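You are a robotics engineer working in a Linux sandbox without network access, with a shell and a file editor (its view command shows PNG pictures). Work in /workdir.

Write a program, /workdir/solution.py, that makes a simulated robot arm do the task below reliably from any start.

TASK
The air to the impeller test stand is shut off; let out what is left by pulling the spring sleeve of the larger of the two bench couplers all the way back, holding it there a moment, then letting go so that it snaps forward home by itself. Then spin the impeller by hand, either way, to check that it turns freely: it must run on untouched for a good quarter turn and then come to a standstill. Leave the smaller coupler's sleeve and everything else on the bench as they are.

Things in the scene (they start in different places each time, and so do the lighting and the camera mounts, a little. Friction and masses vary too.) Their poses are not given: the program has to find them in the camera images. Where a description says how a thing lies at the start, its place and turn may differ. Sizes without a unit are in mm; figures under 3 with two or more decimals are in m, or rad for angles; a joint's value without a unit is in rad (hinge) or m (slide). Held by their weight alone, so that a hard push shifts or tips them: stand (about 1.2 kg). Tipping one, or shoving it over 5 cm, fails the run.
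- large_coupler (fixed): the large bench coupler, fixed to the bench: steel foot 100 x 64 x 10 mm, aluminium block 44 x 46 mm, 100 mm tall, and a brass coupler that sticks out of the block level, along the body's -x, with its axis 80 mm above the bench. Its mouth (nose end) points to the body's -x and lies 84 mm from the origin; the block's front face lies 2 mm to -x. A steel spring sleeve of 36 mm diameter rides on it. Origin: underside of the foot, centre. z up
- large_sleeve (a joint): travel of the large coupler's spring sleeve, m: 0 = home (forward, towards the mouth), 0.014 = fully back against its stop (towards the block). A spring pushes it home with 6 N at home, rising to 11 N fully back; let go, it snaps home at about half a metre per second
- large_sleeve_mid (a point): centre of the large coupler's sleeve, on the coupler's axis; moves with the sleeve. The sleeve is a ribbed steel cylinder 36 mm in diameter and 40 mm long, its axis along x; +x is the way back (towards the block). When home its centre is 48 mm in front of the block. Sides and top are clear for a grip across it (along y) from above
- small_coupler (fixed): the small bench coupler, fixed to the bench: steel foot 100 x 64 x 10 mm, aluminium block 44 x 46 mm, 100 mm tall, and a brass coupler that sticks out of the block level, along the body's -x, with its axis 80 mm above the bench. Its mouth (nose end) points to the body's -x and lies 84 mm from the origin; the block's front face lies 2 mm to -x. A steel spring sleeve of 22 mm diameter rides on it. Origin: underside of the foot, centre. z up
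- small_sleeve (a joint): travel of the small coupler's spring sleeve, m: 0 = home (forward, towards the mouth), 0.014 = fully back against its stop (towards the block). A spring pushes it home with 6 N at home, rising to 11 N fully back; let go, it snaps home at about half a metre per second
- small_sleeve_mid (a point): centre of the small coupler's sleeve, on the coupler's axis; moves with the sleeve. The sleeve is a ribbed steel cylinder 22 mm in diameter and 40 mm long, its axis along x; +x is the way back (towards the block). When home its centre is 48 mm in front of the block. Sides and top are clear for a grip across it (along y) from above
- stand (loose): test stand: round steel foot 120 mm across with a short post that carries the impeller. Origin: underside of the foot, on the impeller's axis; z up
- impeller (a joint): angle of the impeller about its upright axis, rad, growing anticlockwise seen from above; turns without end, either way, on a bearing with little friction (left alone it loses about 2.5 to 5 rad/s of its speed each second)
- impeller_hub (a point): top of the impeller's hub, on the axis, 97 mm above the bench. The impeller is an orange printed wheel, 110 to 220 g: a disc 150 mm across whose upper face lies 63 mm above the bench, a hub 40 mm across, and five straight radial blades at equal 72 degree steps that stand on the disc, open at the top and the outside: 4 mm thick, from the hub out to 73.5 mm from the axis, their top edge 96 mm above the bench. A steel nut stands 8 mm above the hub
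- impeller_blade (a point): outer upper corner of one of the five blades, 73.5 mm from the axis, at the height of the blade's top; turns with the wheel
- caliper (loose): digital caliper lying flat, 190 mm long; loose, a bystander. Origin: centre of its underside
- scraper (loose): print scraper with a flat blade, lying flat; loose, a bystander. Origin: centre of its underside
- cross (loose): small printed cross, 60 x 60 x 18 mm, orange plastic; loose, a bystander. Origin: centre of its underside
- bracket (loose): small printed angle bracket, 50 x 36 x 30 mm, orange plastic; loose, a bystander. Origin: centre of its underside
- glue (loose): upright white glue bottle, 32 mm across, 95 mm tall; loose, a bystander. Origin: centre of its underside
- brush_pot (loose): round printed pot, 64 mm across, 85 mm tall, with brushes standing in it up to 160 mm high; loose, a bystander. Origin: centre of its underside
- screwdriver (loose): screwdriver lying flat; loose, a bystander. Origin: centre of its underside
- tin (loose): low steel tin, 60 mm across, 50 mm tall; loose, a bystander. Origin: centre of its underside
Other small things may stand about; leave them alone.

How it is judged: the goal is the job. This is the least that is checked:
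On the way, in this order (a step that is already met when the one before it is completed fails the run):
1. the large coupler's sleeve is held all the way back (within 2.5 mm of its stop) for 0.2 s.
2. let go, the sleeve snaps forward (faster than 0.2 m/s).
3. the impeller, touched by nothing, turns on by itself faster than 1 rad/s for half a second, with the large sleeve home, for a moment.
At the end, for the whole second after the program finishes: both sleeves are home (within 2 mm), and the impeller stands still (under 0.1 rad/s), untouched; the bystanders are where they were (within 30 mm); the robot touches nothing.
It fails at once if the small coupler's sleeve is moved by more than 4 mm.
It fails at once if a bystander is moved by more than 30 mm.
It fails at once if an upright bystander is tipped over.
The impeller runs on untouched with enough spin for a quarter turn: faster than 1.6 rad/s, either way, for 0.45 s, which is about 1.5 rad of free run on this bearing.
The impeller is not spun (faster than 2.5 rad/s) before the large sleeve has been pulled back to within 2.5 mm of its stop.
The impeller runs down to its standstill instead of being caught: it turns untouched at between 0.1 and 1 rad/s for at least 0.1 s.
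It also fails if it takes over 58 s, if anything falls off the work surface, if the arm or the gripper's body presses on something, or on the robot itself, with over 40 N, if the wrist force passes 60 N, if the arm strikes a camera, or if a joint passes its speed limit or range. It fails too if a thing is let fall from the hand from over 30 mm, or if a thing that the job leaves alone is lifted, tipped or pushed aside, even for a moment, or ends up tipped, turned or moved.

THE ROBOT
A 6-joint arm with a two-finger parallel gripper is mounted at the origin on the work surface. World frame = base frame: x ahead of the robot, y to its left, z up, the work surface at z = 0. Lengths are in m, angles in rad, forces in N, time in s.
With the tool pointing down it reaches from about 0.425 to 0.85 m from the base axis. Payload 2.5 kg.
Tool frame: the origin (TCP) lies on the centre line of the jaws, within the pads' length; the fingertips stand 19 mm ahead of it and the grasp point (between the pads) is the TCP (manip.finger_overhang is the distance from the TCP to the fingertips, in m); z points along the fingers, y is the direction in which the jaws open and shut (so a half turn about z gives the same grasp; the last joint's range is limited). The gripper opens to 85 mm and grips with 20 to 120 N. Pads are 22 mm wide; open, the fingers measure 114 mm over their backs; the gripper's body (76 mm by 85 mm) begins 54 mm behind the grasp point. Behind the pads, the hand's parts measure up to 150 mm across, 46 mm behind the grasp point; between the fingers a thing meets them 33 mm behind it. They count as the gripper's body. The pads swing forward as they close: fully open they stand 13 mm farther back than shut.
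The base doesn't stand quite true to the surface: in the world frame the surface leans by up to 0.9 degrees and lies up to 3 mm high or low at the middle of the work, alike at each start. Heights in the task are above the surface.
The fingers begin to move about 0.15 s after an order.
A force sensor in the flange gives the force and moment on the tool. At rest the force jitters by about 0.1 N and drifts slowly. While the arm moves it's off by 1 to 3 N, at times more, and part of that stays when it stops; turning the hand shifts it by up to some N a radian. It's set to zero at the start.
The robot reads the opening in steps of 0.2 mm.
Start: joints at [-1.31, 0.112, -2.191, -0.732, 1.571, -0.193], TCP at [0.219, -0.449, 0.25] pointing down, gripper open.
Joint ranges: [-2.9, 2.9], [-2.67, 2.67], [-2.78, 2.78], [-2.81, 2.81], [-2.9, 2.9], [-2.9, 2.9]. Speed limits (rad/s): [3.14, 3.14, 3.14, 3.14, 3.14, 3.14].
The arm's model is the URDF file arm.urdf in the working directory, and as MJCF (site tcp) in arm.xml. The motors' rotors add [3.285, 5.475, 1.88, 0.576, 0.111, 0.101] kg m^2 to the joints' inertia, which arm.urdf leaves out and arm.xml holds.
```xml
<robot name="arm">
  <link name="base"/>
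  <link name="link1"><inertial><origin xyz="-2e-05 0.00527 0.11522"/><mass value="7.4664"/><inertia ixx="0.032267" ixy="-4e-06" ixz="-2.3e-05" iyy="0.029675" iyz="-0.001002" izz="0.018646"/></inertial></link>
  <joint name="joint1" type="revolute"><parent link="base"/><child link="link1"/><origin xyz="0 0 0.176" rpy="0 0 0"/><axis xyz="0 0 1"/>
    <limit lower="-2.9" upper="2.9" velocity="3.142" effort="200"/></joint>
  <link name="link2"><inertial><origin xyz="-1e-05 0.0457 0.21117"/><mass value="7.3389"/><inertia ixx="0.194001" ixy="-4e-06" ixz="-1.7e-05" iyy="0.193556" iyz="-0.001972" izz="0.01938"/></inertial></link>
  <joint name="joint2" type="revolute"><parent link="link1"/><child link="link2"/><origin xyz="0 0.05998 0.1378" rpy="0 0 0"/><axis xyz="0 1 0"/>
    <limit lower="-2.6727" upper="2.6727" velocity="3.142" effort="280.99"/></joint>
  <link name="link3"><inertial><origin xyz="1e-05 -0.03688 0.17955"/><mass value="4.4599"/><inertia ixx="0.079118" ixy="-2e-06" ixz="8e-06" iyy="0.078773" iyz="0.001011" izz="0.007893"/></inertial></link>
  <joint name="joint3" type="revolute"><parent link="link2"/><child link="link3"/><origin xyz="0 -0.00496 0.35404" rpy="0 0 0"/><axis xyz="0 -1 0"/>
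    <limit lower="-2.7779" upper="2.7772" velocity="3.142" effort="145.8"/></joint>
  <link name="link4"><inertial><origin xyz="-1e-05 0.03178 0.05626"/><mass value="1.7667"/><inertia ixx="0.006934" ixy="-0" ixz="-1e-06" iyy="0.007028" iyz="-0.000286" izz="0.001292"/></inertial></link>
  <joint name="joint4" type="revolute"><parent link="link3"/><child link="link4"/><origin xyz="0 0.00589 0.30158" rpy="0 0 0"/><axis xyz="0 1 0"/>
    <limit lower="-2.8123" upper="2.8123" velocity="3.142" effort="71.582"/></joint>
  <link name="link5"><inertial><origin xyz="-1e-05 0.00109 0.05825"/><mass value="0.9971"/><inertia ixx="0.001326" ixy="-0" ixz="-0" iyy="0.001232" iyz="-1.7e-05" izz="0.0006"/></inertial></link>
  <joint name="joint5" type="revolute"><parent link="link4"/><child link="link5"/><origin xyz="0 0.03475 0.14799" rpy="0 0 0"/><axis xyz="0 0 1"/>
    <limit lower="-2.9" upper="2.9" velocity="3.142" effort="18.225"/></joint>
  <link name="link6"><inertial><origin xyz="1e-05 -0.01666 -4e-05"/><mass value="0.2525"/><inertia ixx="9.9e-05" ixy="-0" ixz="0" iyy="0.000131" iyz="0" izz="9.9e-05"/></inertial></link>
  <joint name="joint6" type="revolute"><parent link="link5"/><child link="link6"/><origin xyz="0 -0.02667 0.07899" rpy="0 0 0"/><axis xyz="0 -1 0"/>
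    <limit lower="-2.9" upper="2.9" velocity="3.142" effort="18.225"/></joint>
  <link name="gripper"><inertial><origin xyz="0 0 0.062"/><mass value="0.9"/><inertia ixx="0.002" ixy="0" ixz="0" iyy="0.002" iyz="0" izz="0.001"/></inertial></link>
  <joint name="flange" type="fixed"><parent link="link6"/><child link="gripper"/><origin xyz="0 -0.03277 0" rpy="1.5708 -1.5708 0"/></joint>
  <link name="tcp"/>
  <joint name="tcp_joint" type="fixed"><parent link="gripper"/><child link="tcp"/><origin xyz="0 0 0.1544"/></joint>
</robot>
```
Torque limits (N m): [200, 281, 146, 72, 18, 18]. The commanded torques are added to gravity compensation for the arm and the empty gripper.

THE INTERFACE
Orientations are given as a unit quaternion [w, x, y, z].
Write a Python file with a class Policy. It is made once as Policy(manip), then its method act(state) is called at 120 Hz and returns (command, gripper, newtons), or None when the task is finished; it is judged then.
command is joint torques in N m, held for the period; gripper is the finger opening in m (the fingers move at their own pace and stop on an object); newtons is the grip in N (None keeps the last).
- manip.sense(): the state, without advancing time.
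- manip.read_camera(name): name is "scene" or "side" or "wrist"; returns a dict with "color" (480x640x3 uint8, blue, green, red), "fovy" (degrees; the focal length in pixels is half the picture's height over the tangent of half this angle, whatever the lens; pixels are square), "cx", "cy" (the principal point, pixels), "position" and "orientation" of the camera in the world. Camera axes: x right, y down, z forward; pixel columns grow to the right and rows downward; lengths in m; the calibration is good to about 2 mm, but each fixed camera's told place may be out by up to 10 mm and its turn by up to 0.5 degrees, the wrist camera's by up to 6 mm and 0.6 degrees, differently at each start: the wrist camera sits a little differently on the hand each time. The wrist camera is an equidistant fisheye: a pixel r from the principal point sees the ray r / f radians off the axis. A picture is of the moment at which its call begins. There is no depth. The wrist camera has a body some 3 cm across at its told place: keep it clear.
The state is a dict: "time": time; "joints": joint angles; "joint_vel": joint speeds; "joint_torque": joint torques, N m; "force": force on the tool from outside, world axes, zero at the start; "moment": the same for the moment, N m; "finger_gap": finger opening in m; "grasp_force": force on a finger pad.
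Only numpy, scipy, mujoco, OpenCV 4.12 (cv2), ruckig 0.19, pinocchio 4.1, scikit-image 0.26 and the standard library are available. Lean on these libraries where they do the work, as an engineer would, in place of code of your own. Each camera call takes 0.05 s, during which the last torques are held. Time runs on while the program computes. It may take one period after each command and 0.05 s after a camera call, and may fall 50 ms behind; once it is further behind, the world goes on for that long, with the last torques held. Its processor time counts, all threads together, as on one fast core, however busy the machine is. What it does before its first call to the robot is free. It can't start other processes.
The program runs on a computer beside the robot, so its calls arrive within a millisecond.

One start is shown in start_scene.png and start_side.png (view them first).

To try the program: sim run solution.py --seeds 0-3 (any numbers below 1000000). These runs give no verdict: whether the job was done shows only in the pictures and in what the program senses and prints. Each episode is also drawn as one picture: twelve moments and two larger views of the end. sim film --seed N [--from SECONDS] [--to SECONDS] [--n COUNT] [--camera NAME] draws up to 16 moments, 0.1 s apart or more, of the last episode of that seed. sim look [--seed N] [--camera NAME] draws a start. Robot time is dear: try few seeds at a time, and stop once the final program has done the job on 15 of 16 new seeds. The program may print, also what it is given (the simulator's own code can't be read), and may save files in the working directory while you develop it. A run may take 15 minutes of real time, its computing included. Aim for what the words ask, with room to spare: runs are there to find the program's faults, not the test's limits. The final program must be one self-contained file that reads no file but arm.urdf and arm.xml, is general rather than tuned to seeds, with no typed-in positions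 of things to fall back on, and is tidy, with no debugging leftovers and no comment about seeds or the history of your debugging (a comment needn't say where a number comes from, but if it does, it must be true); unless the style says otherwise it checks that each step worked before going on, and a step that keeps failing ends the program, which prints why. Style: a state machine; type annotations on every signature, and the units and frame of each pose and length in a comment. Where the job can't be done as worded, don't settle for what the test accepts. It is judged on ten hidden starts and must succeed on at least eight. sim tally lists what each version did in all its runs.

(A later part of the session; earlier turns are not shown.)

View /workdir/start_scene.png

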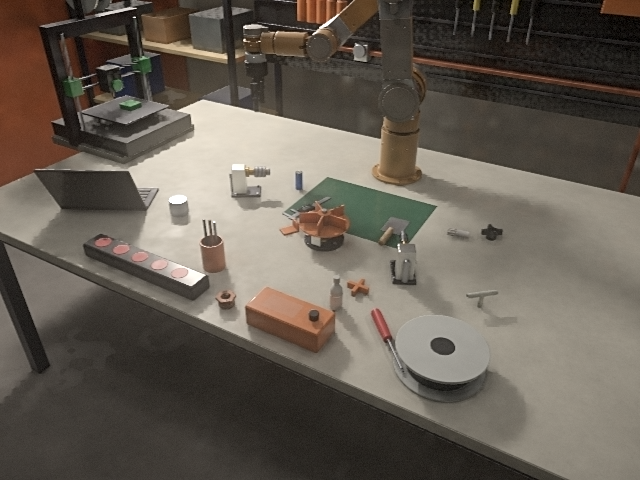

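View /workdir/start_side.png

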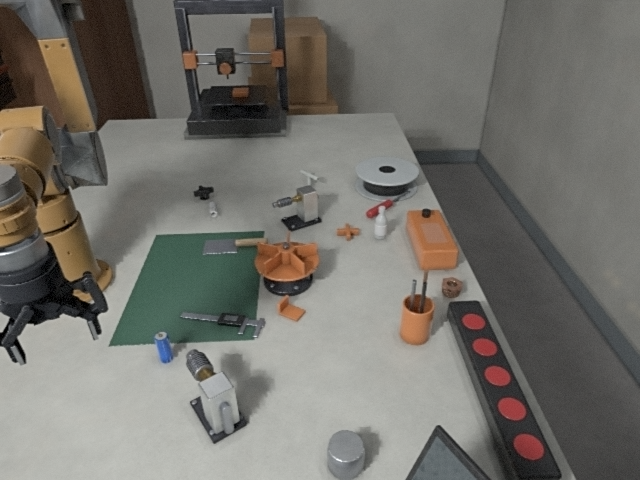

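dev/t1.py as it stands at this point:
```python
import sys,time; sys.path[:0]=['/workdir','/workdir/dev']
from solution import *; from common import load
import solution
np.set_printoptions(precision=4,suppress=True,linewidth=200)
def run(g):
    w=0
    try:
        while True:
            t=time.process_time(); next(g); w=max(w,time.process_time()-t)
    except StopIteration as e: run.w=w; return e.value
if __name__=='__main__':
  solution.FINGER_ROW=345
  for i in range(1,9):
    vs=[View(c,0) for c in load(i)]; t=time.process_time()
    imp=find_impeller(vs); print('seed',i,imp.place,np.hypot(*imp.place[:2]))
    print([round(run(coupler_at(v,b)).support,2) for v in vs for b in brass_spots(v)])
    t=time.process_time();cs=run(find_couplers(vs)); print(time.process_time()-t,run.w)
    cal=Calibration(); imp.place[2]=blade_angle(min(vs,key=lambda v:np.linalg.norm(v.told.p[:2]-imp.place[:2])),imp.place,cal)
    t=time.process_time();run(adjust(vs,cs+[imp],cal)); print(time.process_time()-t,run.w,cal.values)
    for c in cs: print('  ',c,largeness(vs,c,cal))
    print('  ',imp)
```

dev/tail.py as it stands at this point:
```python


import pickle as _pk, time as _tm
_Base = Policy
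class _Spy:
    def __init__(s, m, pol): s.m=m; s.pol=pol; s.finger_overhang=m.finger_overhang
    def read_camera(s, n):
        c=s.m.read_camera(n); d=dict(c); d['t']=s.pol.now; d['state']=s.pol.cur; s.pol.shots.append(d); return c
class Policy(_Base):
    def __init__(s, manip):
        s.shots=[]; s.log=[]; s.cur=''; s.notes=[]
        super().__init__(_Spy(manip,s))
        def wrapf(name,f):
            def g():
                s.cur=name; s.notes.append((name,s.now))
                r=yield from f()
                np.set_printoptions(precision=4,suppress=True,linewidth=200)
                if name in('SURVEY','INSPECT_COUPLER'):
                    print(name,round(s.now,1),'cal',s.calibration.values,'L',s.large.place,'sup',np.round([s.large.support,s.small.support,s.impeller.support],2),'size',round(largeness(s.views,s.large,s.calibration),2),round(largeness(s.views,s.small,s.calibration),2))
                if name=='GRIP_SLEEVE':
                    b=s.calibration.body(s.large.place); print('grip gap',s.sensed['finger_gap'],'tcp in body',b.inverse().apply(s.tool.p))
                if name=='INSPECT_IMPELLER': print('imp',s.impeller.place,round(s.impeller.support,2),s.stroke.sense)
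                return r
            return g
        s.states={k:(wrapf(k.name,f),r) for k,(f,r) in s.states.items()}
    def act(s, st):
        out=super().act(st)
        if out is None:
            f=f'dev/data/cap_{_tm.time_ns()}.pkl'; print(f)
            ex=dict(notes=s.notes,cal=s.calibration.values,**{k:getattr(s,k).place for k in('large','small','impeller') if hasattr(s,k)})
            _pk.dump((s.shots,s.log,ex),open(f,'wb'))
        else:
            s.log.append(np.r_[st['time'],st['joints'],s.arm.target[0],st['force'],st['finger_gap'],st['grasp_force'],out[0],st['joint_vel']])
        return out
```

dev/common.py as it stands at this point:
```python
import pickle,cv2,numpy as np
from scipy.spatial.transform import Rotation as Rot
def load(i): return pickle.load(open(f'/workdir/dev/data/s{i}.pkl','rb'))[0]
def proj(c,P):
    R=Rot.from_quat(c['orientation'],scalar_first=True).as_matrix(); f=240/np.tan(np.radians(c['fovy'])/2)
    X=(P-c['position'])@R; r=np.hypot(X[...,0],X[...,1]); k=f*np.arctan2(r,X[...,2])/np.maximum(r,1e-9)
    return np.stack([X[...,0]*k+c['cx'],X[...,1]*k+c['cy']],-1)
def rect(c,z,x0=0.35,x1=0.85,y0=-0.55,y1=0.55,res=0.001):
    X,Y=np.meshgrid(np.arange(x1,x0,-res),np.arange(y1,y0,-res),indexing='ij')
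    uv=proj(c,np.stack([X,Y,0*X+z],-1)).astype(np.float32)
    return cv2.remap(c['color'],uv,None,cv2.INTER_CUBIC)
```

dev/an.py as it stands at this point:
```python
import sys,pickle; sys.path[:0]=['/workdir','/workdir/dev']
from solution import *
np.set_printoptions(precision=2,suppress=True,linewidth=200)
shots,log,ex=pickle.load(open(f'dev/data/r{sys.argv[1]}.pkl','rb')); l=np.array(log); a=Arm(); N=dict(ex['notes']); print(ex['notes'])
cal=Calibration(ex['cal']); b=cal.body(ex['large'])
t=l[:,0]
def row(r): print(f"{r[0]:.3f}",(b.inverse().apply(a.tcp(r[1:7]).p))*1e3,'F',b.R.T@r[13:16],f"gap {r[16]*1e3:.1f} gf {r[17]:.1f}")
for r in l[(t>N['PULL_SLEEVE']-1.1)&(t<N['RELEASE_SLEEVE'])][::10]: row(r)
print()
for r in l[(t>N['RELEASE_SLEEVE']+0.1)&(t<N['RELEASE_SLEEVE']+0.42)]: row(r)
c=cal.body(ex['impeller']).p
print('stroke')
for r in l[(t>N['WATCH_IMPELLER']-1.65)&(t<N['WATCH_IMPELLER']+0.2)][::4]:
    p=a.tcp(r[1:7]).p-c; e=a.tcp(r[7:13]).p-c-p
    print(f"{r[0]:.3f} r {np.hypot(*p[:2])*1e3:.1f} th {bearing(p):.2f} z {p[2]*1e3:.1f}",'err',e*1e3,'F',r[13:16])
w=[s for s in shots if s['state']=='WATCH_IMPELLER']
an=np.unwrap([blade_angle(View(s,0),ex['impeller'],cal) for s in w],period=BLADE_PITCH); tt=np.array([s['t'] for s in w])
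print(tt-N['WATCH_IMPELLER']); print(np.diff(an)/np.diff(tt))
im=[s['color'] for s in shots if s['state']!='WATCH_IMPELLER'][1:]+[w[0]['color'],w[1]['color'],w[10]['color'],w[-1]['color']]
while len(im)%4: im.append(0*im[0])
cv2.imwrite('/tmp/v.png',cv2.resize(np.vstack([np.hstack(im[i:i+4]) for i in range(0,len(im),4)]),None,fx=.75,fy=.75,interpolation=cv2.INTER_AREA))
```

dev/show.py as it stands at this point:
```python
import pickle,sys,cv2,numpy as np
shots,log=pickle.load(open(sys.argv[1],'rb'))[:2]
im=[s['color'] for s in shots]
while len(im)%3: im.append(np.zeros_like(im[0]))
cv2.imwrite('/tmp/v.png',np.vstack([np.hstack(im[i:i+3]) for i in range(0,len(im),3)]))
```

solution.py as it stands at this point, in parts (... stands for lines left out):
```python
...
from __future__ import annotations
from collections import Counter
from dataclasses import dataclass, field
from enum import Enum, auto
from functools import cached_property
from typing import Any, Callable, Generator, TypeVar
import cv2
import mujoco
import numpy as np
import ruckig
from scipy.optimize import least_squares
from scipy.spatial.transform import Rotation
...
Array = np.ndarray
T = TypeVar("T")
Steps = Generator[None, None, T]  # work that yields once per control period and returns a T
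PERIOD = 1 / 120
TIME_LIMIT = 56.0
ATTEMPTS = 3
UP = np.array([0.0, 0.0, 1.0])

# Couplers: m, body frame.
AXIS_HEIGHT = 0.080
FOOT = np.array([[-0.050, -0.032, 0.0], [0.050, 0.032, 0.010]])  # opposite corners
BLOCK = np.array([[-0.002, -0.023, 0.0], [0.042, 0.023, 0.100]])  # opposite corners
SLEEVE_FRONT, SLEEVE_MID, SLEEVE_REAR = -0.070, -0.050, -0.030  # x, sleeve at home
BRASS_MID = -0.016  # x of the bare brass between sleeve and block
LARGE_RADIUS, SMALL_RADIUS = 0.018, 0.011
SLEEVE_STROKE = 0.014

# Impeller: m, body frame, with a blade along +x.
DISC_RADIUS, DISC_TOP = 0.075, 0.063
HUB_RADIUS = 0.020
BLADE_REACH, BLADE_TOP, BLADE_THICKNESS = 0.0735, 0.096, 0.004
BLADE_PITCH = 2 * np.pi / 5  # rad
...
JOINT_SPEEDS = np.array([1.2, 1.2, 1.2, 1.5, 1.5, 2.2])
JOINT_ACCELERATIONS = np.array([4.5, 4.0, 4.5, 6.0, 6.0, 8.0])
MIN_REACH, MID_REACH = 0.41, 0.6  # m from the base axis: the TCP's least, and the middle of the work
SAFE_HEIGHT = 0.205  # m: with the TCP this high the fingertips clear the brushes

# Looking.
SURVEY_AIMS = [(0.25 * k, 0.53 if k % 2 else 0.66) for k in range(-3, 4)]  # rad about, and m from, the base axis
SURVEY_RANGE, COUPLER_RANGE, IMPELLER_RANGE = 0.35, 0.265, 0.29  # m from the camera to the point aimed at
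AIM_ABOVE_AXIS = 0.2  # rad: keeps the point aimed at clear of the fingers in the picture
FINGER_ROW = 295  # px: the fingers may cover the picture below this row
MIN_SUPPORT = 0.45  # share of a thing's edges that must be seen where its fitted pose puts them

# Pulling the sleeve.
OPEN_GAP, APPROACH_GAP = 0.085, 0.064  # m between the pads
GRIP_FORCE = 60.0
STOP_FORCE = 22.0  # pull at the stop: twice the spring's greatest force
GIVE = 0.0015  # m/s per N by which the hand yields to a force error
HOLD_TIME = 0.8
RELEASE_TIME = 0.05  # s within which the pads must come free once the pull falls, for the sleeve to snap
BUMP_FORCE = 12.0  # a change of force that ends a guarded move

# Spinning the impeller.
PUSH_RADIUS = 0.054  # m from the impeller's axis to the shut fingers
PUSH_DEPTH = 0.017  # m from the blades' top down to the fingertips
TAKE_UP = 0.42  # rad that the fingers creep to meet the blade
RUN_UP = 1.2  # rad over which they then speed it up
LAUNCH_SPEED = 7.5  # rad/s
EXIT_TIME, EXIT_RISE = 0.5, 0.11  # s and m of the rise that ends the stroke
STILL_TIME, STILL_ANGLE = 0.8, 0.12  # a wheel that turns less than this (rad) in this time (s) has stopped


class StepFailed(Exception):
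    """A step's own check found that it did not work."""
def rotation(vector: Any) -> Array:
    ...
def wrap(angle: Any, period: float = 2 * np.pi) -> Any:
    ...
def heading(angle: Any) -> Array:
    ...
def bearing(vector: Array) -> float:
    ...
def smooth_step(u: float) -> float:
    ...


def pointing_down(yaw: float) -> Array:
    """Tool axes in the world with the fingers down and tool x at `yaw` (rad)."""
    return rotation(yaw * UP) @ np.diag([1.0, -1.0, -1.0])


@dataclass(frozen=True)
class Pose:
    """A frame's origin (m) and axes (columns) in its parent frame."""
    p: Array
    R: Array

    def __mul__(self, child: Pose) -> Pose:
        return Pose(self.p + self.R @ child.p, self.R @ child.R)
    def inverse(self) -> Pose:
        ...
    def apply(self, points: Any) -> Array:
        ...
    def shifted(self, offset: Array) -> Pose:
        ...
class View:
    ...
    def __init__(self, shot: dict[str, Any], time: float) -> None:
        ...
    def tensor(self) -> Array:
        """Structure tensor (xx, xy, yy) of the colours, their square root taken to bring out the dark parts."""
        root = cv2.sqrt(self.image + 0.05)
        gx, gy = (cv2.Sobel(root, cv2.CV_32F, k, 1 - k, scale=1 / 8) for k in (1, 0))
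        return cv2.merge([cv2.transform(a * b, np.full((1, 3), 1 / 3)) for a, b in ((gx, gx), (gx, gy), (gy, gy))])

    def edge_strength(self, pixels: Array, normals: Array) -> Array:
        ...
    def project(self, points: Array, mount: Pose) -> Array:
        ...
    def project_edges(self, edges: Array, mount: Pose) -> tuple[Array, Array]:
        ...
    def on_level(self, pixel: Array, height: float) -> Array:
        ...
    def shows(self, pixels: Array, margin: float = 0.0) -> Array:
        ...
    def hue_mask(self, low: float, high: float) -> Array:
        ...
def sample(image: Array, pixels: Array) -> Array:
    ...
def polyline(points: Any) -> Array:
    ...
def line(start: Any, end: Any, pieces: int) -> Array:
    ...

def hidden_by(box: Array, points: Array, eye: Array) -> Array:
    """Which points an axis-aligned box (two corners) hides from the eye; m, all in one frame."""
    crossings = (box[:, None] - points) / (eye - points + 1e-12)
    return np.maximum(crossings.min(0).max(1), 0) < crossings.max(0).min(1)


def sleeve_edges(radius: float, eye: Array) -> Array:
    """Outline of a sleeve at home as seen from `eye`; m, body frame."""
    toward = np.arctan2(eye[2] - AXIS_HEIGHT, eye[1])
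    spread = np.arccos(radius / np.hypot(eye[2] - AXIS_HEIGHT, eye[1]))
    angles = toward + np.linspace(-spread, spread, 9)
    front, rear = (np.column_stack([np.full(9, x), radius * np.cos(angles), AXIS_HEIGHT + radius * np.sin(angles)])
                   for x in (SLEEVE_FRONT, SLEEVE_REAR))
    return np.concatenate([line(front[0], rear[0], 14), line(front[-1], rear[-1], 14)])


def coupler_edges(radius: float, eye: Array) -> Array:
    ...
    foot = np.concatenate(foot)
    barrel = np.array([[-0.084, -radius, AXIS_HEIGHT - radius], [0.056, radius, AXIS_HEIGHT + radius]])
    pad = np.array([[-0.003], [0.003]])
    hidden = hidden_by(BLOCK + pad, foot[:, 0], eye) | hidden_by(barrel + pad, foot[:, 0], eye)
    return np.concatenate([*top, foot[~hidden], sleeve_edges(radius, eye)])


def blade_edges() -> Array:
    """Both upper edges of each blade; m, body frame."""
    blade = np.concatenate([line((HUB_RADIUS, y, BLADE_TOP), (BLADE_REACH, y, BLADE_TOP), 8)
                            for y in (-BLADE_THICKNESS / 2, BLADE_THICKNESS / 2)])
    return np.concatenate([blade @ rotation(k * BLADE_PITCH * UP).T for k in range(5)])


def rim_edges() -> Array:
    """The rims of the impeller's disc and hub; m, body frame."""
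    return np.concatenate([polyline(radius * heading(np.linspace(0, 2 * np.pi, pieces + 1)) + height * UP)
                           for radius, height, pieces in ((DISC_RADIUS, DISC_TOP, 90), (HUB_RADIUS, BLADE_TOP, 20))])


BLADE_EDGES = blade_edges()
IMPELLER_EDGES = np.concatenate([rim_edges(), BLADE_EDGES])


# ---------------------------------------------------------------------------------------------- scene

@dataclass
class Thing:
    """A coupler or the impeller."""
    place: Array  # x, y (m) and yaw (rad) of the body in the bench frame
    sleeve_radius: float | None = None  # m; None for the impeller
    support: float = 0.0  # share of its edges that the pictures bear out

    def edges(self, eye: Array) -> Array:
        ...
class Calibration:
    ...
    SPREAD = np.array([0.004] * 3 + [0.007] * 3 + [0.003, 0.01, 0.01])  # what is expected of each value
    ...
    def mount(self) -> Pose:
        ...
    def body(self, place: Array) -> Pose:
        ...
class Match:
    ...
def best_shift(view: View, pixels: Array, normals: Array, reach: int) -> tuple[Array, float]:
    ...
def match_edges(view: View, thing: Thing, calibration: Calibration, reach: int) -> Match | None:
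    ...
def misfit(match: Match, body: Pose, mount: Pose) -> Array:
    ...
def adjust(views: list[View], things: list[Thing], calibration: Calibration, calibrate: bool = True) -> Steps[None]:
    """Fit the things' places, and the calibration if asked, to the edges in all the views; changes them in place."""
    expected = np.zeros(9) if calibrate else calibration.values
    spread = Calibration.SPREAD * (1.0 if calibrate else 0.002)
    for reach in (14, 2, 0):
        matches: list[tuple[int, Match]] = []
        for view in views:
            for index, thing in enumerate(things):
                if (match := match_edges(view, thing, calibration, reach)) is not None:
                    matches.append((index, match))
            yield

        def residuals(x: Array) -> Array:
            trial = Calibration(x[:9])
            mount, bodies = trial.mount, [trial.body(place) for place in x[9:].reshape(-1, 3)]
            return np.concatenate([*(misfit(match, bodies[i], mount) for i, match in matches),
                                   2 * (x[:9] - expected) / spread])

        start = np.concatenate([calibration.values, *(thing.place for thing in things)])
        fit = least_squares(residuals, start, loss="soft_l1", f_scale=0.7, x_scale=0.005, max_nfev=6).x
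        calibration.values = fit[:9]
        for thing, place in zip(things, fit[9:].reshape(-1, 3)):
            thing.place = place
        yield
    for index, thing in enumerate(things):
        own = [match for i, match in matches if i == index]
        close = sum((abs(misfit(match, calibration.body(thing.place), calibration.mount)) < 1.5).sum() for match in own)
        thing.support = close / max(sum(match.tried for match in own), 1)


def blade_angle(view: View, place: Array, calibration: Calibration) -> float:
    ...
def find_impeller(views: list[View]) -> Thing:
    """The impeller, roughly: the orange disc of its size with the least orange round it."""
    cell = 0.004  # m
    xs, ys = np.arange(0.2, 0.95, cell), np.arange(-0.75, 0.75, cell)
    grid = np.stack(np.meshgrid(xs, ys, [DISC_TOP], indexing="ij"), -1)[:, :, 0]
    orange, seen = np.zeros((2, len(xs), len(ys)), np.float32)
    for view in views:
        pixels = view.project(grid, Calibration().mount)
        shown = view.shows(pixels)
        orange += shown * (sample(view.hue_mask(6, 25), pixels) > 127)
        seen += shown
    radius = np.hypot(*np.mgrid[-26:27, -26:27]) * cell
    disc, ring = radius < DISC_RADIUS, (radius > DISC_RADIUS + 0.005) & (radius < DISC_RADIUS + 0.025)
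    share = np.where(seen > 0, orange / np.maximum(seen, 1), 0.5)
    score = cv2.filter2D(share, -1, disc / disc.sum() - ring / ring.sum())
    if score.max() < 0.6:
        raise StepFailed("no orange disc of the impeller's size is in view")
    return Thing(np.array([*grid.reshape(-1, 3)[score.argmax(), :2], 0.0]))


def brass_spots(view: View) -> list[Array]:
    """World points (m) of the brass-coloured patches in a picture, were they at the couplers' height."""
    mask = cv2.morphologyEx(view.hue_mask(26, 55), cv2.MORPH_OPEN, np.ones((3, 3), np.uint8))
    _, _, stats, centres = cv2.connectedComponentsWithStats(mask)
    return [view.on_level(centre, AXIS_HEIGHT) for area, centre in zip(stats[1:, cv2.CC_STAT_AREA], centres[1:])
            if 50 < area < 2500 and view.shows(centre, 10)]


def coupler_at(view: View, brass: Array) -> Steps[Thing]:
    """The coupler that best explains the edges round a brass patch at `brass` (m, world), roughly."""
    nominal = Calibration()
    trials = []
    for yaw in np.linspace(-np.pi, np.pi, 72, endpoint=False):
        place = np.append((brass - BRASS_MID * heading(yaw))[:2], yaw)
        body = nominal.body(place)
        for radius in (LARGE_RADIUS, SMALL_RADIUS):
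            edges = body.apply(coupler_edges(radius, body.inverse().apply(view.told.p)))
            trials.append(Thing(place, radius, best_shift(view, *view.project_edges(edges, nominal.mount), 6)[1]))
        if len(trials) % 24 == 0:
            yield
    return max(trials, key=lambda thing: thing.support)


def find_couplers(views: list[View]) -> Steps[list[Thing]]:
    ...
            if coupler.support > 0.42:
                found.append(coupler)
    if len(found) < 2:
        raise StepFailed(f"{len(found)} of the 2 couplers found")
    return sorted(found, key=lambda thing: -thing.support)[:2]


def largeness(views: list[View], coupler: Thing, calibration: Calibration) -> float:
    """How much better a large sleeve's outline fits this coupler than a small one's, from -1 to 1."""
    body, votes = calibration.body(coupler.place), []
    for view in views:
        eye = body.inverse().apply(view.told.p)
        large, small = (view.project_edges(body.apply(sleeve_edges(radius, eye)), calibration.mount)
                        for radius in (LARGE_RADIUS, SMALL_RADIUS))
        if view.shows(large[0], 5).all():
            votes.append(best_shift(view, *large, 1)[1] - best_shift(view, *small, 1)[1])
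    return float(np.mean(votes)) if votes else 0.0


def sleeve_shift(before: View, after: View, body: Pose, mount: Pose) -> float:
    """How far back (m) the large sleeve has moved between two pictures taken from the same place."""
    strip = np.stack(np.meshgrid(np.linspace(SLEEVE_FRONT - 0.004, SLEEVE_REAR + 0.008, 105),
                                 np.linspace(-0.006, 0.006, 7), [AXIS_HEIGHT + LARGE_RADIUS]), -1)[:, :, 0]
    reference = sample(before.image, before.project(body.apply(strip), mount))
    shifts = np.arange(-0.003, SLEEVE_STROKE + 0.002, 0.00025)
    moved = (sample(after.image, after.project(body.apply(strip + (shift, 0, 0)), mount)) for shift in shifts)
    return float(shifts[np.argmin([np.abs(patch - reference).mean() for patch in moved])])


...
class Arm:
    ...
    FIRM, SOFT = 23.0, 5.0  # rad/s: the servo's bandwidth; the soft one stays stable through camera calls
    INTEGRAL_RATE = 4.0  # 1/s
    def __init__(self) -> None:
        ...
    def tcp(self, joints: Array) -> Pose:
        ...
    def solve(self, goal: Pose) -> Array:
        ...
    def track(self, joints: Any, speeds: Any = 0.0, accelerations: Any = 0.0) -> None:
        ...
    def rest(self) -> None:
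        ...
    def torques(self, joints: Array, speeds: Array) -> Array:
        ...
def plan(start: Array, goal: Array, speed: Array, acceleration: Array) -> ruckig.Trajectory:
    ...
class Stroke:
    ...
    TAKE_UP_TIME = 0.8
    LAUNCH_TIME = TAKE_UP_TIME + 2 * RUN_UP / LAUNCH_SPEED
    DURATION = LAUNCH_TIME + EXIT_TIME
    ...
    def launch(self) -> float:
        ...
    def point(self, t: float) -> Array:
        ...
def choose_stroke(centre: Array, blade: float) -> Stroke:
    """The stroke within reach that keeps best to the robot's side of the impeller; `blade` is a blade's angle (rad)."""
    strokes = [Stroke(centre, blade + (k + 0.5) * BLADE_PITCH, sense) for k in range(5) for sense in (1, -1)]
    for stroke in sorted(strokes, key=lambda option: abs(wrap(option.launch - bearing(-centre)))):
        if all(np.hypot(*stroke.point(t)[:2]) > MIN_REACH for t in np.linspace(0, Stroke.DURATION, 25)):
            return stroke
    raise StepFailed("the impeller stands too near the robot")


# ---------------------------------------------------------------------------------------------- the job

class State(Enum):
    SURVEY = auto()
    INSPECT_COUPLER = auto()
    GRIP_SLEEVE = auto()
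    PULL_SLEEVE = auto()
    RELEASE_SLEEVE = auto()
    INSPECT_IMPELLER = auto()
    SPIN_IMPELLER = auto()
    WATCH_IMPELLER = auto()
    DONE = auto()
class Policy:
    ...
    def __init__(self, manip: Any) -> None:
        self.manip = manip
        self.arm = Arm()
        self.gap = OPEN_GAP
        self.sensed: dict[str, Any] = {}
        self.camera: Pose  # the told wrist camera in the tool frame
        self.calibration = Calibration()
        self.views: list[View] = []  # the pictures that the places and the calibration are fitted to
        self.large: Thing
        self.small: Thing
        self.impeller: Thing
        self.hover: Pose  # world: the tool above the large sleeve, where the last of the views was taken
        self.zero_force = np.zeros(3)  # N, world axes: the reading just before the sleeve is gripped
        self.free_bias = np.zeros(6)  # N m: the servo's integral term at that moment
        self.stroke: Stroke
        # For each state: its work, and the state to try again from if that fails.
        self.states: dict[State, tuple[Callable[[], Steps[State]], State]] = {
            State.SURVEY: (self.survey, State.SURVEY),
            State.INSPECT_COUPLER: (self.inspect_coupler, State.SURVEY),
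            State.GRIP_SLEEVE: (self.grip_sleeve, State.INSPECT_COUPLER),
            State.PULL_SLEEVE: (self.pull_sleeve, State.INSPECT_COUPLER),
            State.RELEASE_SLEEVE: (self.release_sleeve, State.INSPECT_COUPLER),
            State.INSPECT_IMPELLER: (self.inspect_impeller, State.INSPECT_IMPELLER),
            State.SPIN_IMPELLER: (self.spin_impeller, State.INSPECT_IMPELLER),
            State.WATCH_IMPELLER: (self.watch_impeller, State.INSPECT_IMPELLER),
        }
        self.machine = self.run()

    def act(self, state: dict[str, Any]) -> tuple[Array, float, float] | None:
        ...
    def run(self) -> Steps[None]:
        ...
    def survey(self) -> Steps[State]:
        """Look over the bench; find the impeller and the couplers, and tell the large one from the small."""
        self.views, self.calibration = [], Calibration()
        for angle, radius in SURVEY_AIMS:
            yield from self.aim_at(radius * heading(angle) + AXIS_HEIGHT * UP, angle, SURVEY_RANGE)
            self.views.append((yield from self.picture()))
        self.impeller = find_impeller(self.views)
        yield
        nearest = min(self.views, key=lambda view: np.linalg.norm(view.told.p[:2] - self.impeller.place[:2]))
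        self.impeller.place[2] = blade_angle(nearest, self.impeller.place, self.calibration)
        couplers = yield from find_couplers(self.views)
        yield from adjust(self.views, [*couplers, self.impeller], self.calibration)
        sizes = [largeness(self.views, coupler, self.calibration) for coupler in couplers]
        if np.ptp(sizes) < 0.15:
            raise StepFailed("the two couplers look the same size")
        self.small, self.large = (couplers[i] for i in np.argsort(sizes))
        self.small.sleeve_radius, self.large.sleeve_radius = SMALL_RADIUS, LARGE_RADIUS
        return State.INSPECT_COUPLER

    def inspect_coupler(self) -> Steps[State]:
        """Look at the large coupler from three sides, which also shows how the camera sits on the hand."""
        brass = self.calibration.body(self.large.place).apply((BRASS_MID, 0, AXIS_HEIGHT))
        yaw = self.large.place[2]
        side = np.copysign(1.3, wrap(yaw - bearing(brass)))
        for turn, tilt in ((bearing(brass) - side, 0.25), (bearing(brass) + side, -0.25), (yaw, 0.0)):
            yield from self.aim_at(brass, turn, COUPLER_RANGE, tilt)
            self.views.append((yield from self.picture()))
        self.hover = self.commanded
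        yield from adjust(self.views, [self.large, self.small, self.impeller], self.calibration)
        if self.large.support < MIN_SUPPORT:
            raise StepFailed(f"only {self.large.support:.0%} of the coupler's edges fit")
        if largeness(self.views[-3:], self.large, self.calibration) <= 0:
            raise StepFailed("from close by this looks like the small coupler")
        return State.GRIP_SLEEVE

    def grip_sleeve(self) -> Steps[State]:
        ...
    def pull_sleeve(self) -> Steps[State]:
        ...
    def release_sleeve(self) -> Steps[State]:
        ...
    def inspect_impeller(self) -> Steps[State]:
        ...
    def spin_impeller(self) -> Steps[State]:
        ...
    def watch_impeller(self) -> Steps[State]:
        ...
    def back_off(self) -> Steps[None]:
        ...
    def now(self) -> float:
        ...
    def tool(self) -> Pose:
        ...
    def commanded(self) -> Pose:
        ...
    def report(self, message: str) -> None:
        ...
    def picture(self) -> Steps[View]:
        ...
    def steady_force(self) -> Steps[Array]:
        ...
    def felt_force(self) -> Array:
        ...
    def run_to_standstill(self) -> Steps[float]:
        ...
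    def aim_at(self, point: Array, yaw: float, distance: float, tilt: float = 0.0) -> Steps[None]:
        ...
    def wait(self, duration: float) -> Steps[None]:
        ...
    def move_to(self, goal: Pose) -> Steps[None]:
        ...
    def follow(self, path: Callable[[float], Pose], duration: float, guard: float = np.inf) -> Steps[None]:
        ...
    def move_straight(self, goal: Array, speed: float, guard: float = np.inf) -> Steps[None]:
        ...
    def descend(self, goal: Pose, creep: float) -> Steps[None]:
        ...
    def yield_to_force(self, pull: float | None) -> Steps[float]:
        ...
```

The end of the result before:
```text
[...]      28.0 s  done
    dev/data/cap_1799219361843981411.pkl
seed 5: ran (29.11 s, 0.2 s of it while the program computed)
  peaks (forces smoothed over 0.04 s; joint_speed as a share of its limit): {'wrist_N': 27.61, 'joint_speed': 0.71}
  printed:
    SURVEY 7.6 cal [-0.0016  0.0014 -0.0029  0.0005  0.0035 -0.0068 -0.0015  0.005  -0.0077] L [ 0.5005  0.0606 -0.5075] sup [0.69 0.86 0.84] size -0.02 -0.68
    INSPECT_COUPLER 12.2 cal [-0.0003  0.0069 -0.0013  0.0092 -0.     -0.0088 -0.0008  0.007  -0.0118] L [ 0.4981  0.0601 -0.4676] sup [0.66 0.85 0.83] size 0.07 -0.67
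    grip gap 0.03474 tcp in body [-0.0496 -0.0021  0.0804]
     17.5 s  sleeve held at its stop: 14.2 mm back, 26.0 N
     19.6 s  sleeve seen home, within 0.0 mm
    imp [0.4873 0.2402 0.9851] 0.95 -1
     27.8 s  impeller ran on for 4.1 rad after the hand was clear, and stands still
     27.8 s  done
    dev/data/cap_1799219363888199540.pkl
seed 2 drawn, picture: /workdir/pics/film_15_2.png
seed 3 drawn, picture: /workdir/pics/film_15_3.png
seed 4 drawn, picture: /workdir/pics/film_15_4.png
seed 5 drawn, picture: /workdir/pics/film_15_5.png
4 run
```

```bash
cd /workdir; rm -f dev/data/cap_*; rm -f dev/data/r3.pkl
python3 - <<'EOF'
s=open('dev/tail.py').read()
s=s.replace("s.pol.shots.append(d); return c","\n        k=sum(x['state']==d['state'] for x in s.pol.shots)\n        if 'IMPELLER' not in d['state'] or k<(1 if 'INSPECT' in d['state'] else 8): s.pol.shots.append(d)\n        return c")
open('dev/tail.py','w').write(s)
EOF
cat > dev/ov.py <<'EOF'
import sys,pickle; sys.path[:0]=['/workdir','/workdir/dev']
from solution import *
from t1 import run
np.set_printoptions(precision=4,suppress=True,linewidth=200)
def fit(shots,verbose=True):
    sv=[View(s,0) for s in shots if s['state']=='SURVEY'][:7]; cv=[View(s,0) for s in shots if s['state']=='INSPECT_COUPLER'][:3]
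    imp=find_impeller(sv); cal=Calibration(); imp.place[2]=blade_angle(min(sv,key=lambda v:np.linalg.norm(v.told.p[:2]-imp.place[:2])),imp.place,cal)
    cs=run(find_couplers(sv))
    if verbose: print(cs)
    run(adjust(sv,cs+[imp],cal)); sz=[largeness(sv,c,cal) for c in cs]
    sm,lg=(cs[i] for i in np.argsort(sz)); print(' survey',lg.place,np.round(sorted(sz),2),np.round([lg.support,sm.support,imp.support],2)); sm.sleeve_radius,lg.sleeve_radius=.011,.018
    run(adjust(sv+cv,[lg,sm,imp],cal)); print(' close ',lg.place,round(largeness(cv,lg,cal),2),np.round([lg.support,sm.support,imp.support],2),cal.values)
    return sv+cv,lg,cal
if __name__=='__main__':
    shots,log,ex=pickle.load(open(f'dev/data/r{sys.argv[1]}.pkl','rb'))
    vs,lg,cal=fit(shots); out=[]
    for v in vs:
        m=match_edges(v,lg,cal,0)
        if m is None: continue
        b=cal.body(lg.place); px,_=v.project_edges(b.apply(lg.edges(b.inverse().apply(v.told.p))),cal.mount); c=px.mean(0)-90
        im=cv2.warpAffine(np.clip(v.image*160,0,255).astype(np.uint8),np.array([[3.5,0,-3.5*c[0]],[0,3.5,-3.5*c[1]]]),(630,630),flags=cv2.INTER_CUBIC)
        for p in px: cv2.circle(im,tuple(((p-c)*3.5).round().astype(int)),2,(0,255,0),-1)
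        for p in m.pixels: cv2.circle(im,tuple(((p-c)*3.5).round().astype(int)),1,(0,0,255),-1)
        out.append(im)
    out=out[-6:]
    while len(out)<6: out.append(0*out[0])
    cv2.imwrite('/tmp/v.png',np.vstack([np.hstack(out[:3]),np.hstack(out[3:])]))
EOF
python3 dev/ov.py 5
```

View /tmp/v.png

```text
[Thing(place=array([ 0.564 , -0.2485, -0.3491]), sleeve_radius=0.011, support=0.6423418062119356), Thing(place=array([ 0.5013,  0.0617, -0.5236]), sleeve_radius=0.011, support=0.5504929250184918)]
 survey [ 0.5005  0.0606 -0.5075] [-0.68 -0.02] [0.69 0.86 0.84]
 close  [ 0.4981  0.0601 -0.4676] 0.06 [0.66 0.85 0.83] [-0.0003  0.0069 -0.0013  0.0092 -0.     -0.0088 -0.0008  0.007  -0.0118]
```

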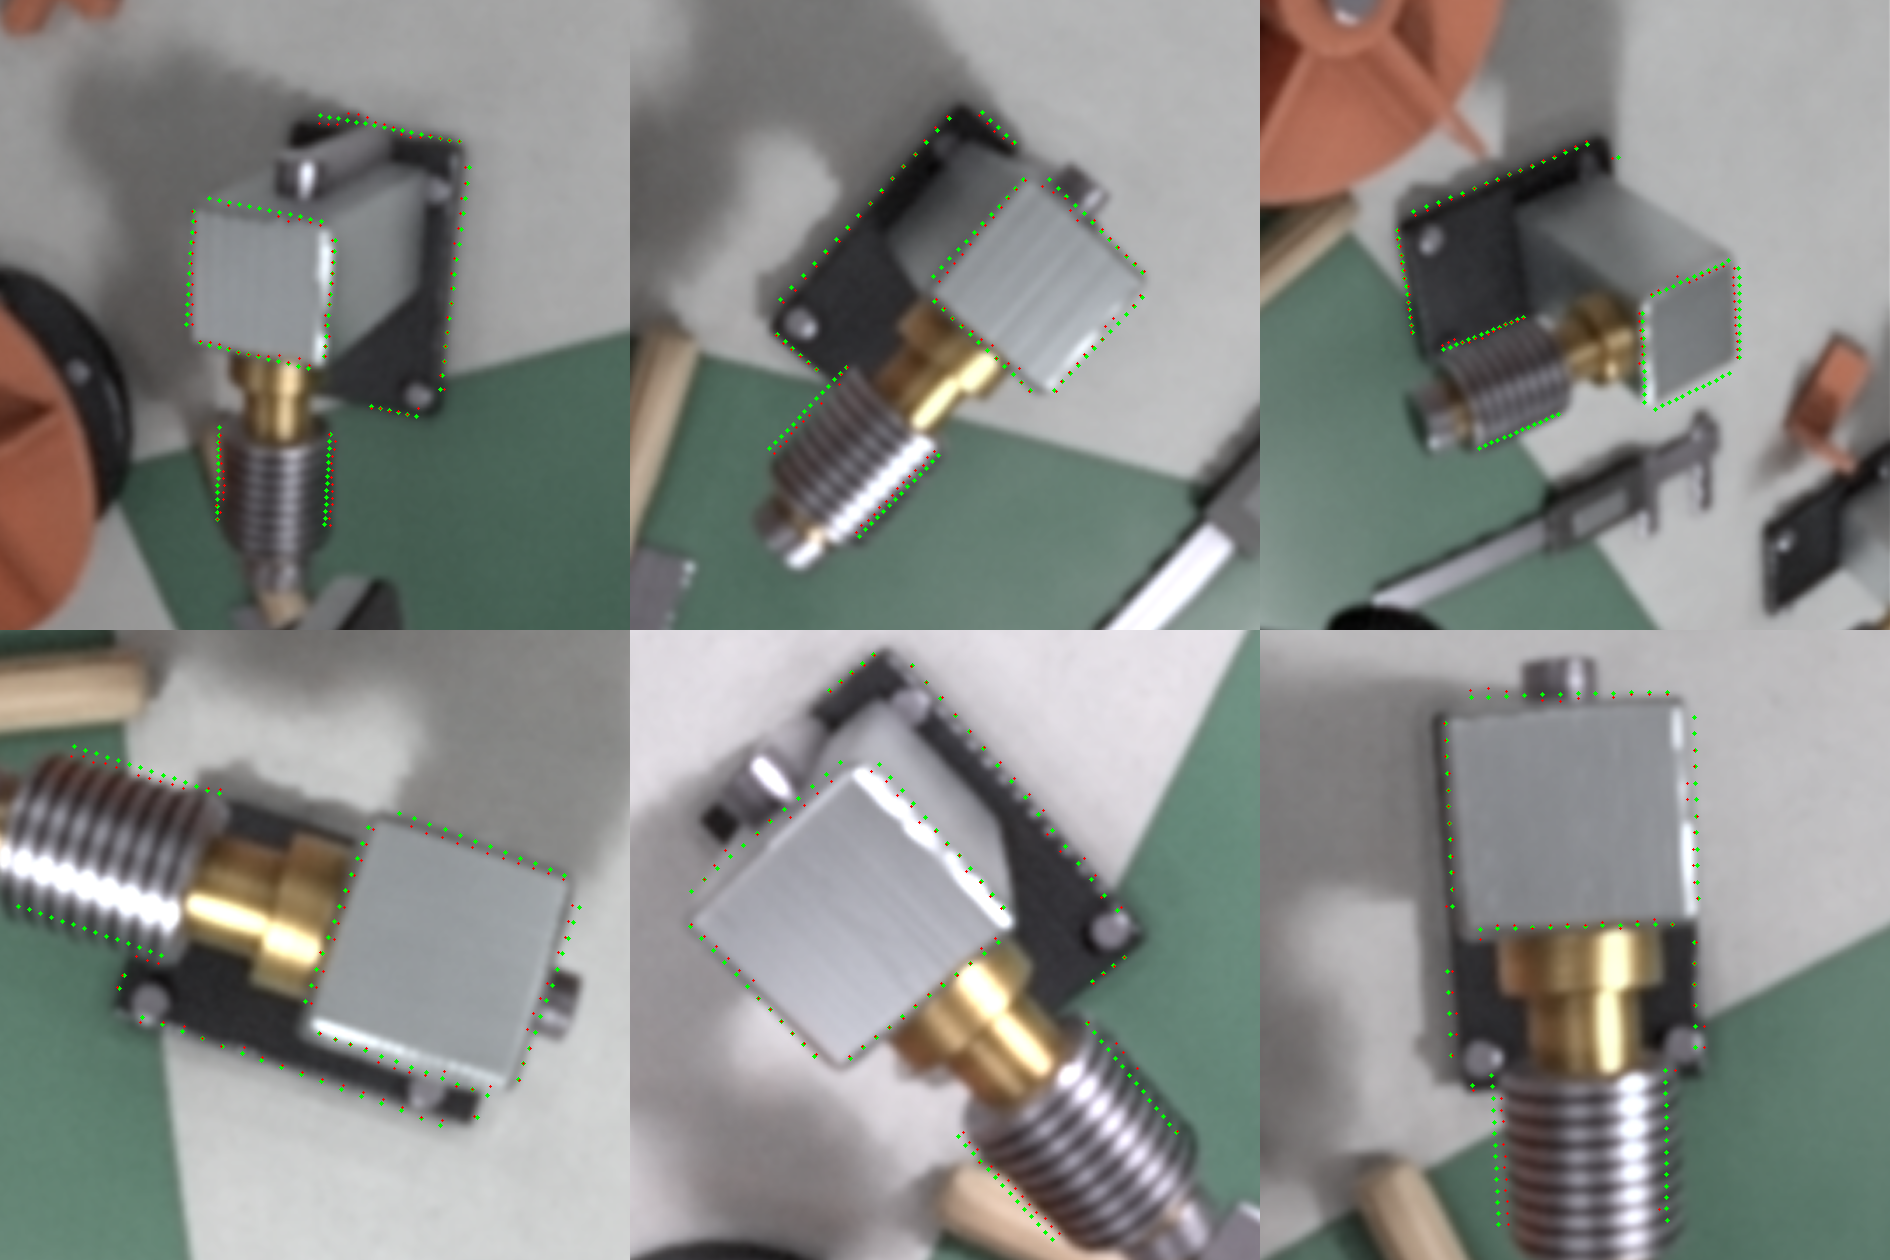

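```bash
cd /workdir; python3 - <<'EOF'
s=open('solution.py').read()
def rep(a,b):
    global s
    assert s.count(a)==1,a
    s=s.replace(a,b)
def cut(a,b,new):
    global s
    i=s.index(a); j=s.index(b,i); s=s[:i]+new+s[j:]
rep('''        """Structure tensor (xx, xy, yy) of the colours, their square root taken to bring out the dark parts."""
        root = cv2.sqrt(self.image + 0.05)''','''        """Structure tensor (xx, xy, yy) of the colours, with highlights cut and the dark parts brought out."""
        root = cv2.sqrt(np.minimum(self.image, 1.2) + 0.05)''')
cut("def sleeve_edges(","def blade_edges(",'''def coupler_edges(eye: Array) -> Array:
    """Edges of the block and foot, which both couplers have alike, that show from `eye`; m, body frame."""
    order = ((0, 0), (1, 0), (1, 1), (0, 1), (0, 0))
    top, foot = [], []
    for (i, j), (k, m) in zip(order, order[1:]):
        top.append(line((BLOCK[i, 0], BLOCK[j, 1], BLOCK[1, 2]), (BLOCK[k, 0], BLOCK[m, 1], BLOCK[1, 2]), 12))
        start, end = np.array([FOOT[i, 0], FOOT[j, 1], 0.0]), np.array([FOOT[k, 0], FOOT[m, 1], 0.0])
        side_shows = (eye - (start + end) / 2) @ (start + end) > 0
        lift = 0.0 if side_shows else FOOT[1, 2] * UP
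        foot.append(line(start + lift, end + lift, 20))
    foot = np.concatenate(foot)
    pad = np.array([[-0.002], [0.002]])
    hidden = hidden_by(BLOCK + pad, foot[:, 0], eye) | hidden_by(BARREL + pad, foot[:, 0], eye)
    return np.concatenate([*top, foot[~hidden]])


def large_coupler_edges(eye: Array) -> Array:
    """The same, with the two long sides of the large sleeve's outline; m, body frame."""
    toward = np.arctan2(eye[2] - AXIS_HEIGHT, eye[1])
    spread = np.arccos(LARGE_RADIUS / np.hypot(eye[2] - AXIS_HEIGHT, eye[1]))
    sides = [(LARGE_RADIUS * np.cos(angle), AXIS_HEIGHT + LARGE_RADIUS * np.sin(angle))
             for angle in (toward - spread, toward + spread)]
    return np.concatenate([coupler_edges(eye), *(line((SLEEVE_FRONT, *yz), (SLEEVE_REAR, *yz), 14) for yz in sides)])


''')
rep("SLEEVE_FRONT, SLEEVE_MID, SLEEVE_REAR =","BARREL = np.array([[-0.084, -0.018, 0.062], [0.056, 0.018, 0.098]])  # a box round all that lies on the axis\nSLEEVE_FRONT, SLEEVE_MID, SLEEVE_REAR =")
rep("LARGE_RADIUS, SMALL_RADIUS = 0.018, 0.011\n","LARGE_RADIUS = 0.018  # of the large sleeve\n")
cut("    sleeve_radius: float | None = None","@dataclass\nclass Calibration",'''    edges: Callable[[Array], Array]  # the edges that show from a given eye; m, body frame
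    support: float = 0.0  # share of its edges that the pictures bear out


''')
rep("score.argmax(), :2], 0.0]))","score.argmax(), :2], 0.0]), lambda eye: IMPELLER_EDGES)")
cut("        for radius in (LARGE_RADIUS, SMALL_RADIUS):\n            edges","            yield\n",'''        edges = body.apply(coupler_edges(body.inverse().apply(view.told.p)))
        trials.append(Thing(place, coupler_edges, best_shift(view, *view.project_edges(edges, nominal.mount), 8)[1]))
        if len(trials) % 12 == 0:
''')
cut("def largeness(","def sleeve_shift(",'''def brass_width(views: list[View], coupler: Thing, calibration: Calibration) -> float:
    """Width (m) of a coupler's brass collar: the median over the views that see it from above."""
    body, widths = calibration.body(coupler.place), []
    along, across = np.arange(-0.026, -0.002, 0.001), np.arange(-0.022, 0.022, 0.0005)
    for view in views:
        sight = body.inverse().apply(view.told.p) - AXIS_HEIGHT * UP
        sideways = np.array([0.0, sight[2], -sight[1]]) / np.hypot(sight[1], sight[2])
        patch = along[:, None, None] * (1, 0, 0) + across[:, None] * sideways + AXIS_HEIGHT * UP
        pixels = view.project(body.apply(patch), calibration.mount)
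        if view.shows(pixels).all() and abs(sight[0]) < 0.5 * sight[2]:
            brass = sample(view.hue_mask(*BRASS_HUES), pixels) > 127
            extents = [np.ptp(across[row]) if row.any() else 0.0 for row in brass]
            widths.append(np.percentile(extents, 85))
    if not widths:
        raise StepFailed("a coupler is not seen from above")
    return float(np.median(widths))


''')
rep("view.hue_mask(26, 55)","view.hue_mask(*BRASS_HUES)"); rep("view.hue_mask(6, 25)","view.hue_mask(*ORANGE_HUES)")
rep("MIN_SUPPORT = 0.45","ORANGE_HUES, BRASS_HUES = (6, 25), (26, 55)  # degrees\nMIN_SUPPORT = 0.5")
rep("for reach in (14, 2, 0):","for reach in (14, 6, 2, 0, 0):")
cut("        sizes = [largeness","        return State.INSPECT_COUPLER",'''        widths = [brass_width(self.views, coupler, self.calibration) for coupler in couplers]
        if max(widths) < 1.15 * min(widths):
            raise StepFailed("the two couplers look the same size")
        self.small, self.large = (couplers[i] for i in np.argsort(widths))
        self.large.edges = large_coupler_edges
''')
cut("        if largeness(self.views[-3:]","        return State.GRIP_SLEEVE","")
rep("LAUNCH_SPEED = 7.5","LAUNCH_SPEED = 8.0")
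open('solution.py','w').write(s)
t=open('dev/tail.py').read()
t=t.replace("round(largeness(s.views,s.large,s.calibration),2),round(largeness(s.views,s.small,s.calibration),2)","round(1e3*brass_width(s.views,s.large,s.calibration),1),round(1e3*brass_width(s.views,s.small,s.calibration),1)")
open('dev/tail.py','w').write(t)
EOF
cat > dev/ev.py <<'EOF'
import sys,pickle,glob,time; sys.path[:0]=['/workdir','/workdir/dev']
from solution import *
import solution
from t1 import run
np.set_printoptions(precision=3,suppress=True,linewidth=200)
arm=Arm()
def bw(v,c,cal):
    try: return round(1e3*brass_width(v,c,cal),1)
    except StepFailed: return None
for f in sorted(glob.glob('dev/data/[rs]*.pkl')):
    if len(sys.argv)>1 and not any(f.endswith('/'+a+'.pkl') for a in sys.argv[1:]): continue
    d=pickle.load(open(f,'rb')); shots=d[0]; old='/s' in f
    solution.FINGER_ROW=345 if old else 295
    sv=[View(s,0) for s in shots if old or s['state']=='SURVEY'][:7]
    imp=find_impeller(sv); cal=Calibration(); imp.place[2]=blade_angle(min(sv,key=lambda v:np.linalg.norm(v.told.p[:2]-imp.place[:2])),imp.place,cal)
    al=sorted(round(run(coupler_at(v,b)).support,2) for v in sv for b in brass_spots(v))
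    cs=run(find_couplers(sv)); c0=[round(c.support,2) for c in cs]
    run(adjust(sv,cs+[imp],cal)); w=[bw(sv,c,cal) for c in cs]
    print(f,al,c0,'sup',np.array([c.support for c in cs]),'w',w,[[x for v in sv if (x:=bw([v],c,cal))] for c in cs])
    if old: continue
    sm,lg=(cs[i] for i in np.argsort(w)); lg.edges=large_coupler_edges; y0=lg.place[2]
    cv=[View(s,0) for s in shots if s['state']=='INSPECT_COUPLER'][:3]
    run(adjust(sv+cv,[lg,sm,imp],cal))
    l=np.array(d[1]); N=dict(d[2]['notes']); b=cal.body(lg.place).inverse()
    p=[b.apply(arm.tcp(l[np.searchsorted(l[:,0],N[k]),1:7]).p)*1e3 for k in('PULL_SLEEVE','RELEASE_SLEEVE')]
    print('     yaw',round(y0,3),round(lg.place[2],3),'sup',round(lg.support,2),'tcp',*p,cal.values*1e3)
EOF
OMP_NUM_THREADS=1 python3 dev/ev.py
```

```text
dev/data/r1.pkl [0.28, 0.32, 0.44, 0.56, 0.58, 0.58, 0.61, 0.64] [0.58, 0.58] sup [0.862 0.885] w [16.4, 28.8] [[16.8, 16.0], [31.0, 27.6, 28.8]]
     yaw 0.696 0.693 sup 0.85 tcp [-49.948  -0.259  80.533] [-35.795  -0.195  80.557] [ 3.913 -2.407 -0.612  3.938  3.287  2.201 -0.607  6.943 -2.3  ]
dev/data/r2.pkl [0.25, 0.29, 0.29, 0.59, 0.62, 0.63, 0.64, 0.66] [0.66, 0.64] sup [0.854 0.857] w [32.4, 18.8] [[35.8, 29.0], [14.3, 18.8, 20.5]]
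     yaw -0.495 -0.501 sup 0.82 tcp [-50.029   0.576  80.941] [-35.867   0.624  80.976] [-0.207 -5.351  0.031  0.933 -1.061 -6.151 -2.91   6.012 -2.3  ]
dev/data/r4.pkl [0.26, 0.27, 0.28, 0.29, 0.33, 0.51, 0.51, 0.55, 0.62, 0.63] [0.63, 0.51] sup [0.822 0.878] w [19.3, 28.4] [[19.3], [31.5, 29.8, 27.0, 17.3]]
     yaw -0.385 -0.389 sup 0.85 tcp [-49.845   0.178  79.317] [-35.681   0.274  79.438] [ 2.038  2.782 -6.357  4.391 -3.455  1.845  0.983 11.514  2.021]
dev/data/r5.pkl [0.29, 0.33, 0.5, 0.58, 0.58, 0.59, 0.6, 0.61, 0.62, 0.66] [0.62, 0.58] sup [0.797 0.845] w [19.0, 29.0] [[19.0, 22.5, 19.0, 14.8, 16.3], [26.5, 31.5]]
     yaw -0.442 -0.444 sup 0.8 tcp [-49.225  -0.099  82.17 ] [-35.003   0.042  82.068] [ -0.681   5.296   0.388   6.666   0.971  -8.056  -2.291   7.579 -14.023]
dev/data/s1.pkl [0.31, 0.56, 0.62, 0.63, 0.68] [0.68, 0.62] sup [0.906 0.85 ] w [30.8, 17.0] [[31.0, 30.5], [17.3, 16.8]]
dev/data/s2.pkl [0.24, 0.28, 0.3, 0.56, 0.6, 0.63, 0.65] [0.63, 0.6] sup [0.888 0.913] w [24.5, 30.4] [[24.5], [32.5, 28.3]]
dev/data/s3.pkl [0.22, 0.26, 0.27, 0.57, 0.62, 0.63, 0.7, 0.7] [0.63, 0.57] sup [0.808 0.882] w [30.6, 19.6] [[28.3, 33.0], [19.5, 19.8]]
dev/data/s4.pkl [0.27, 0.28, 0.42, 0.53, 0.58, 0.6, 0.64] [0.64, 0.6] sup [0.863 0.743] w [17.3, 22.5] [[17.3], [31.0, 14.0]]
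dev/data/s5.pkl [0.34, 0.52, 0.56, 0.6, 0.68] [0.6, 0.56] sup [0.906 0.734] w [19.0, 16.1] [[21.3, 19.0, 16.3], [32.3]]
dev/data/s6.pkl [0.25, 0.26, 0.28, 0.58, 0.64, 0.64, 0.69, 0.72] [0.69, 0.64] sup [0.852 0.856] w [19.3, 30.3] [[21.5, 17.0], [29.8, 30.3, 33.0]]
dev/data/s7.pkl [0.3, 0.32, 0.32, 0.58, 0.62, 0.62, 0.63, 0.63] [0.62, 0.62] sup [0.834 0.831] w [19.7, 31.8] [[17.3, 22.1], [30.0, 33.3, 31.8]]
dev/data/s8.pkl [0.32, 0.32, 0.57, 0.58, 0.63, 0.67] [0.63, 0.58] sup [0.894 0.832] w [14.5, 29.6] [[11.8, 17.3], [33.1, 26.1]]
```

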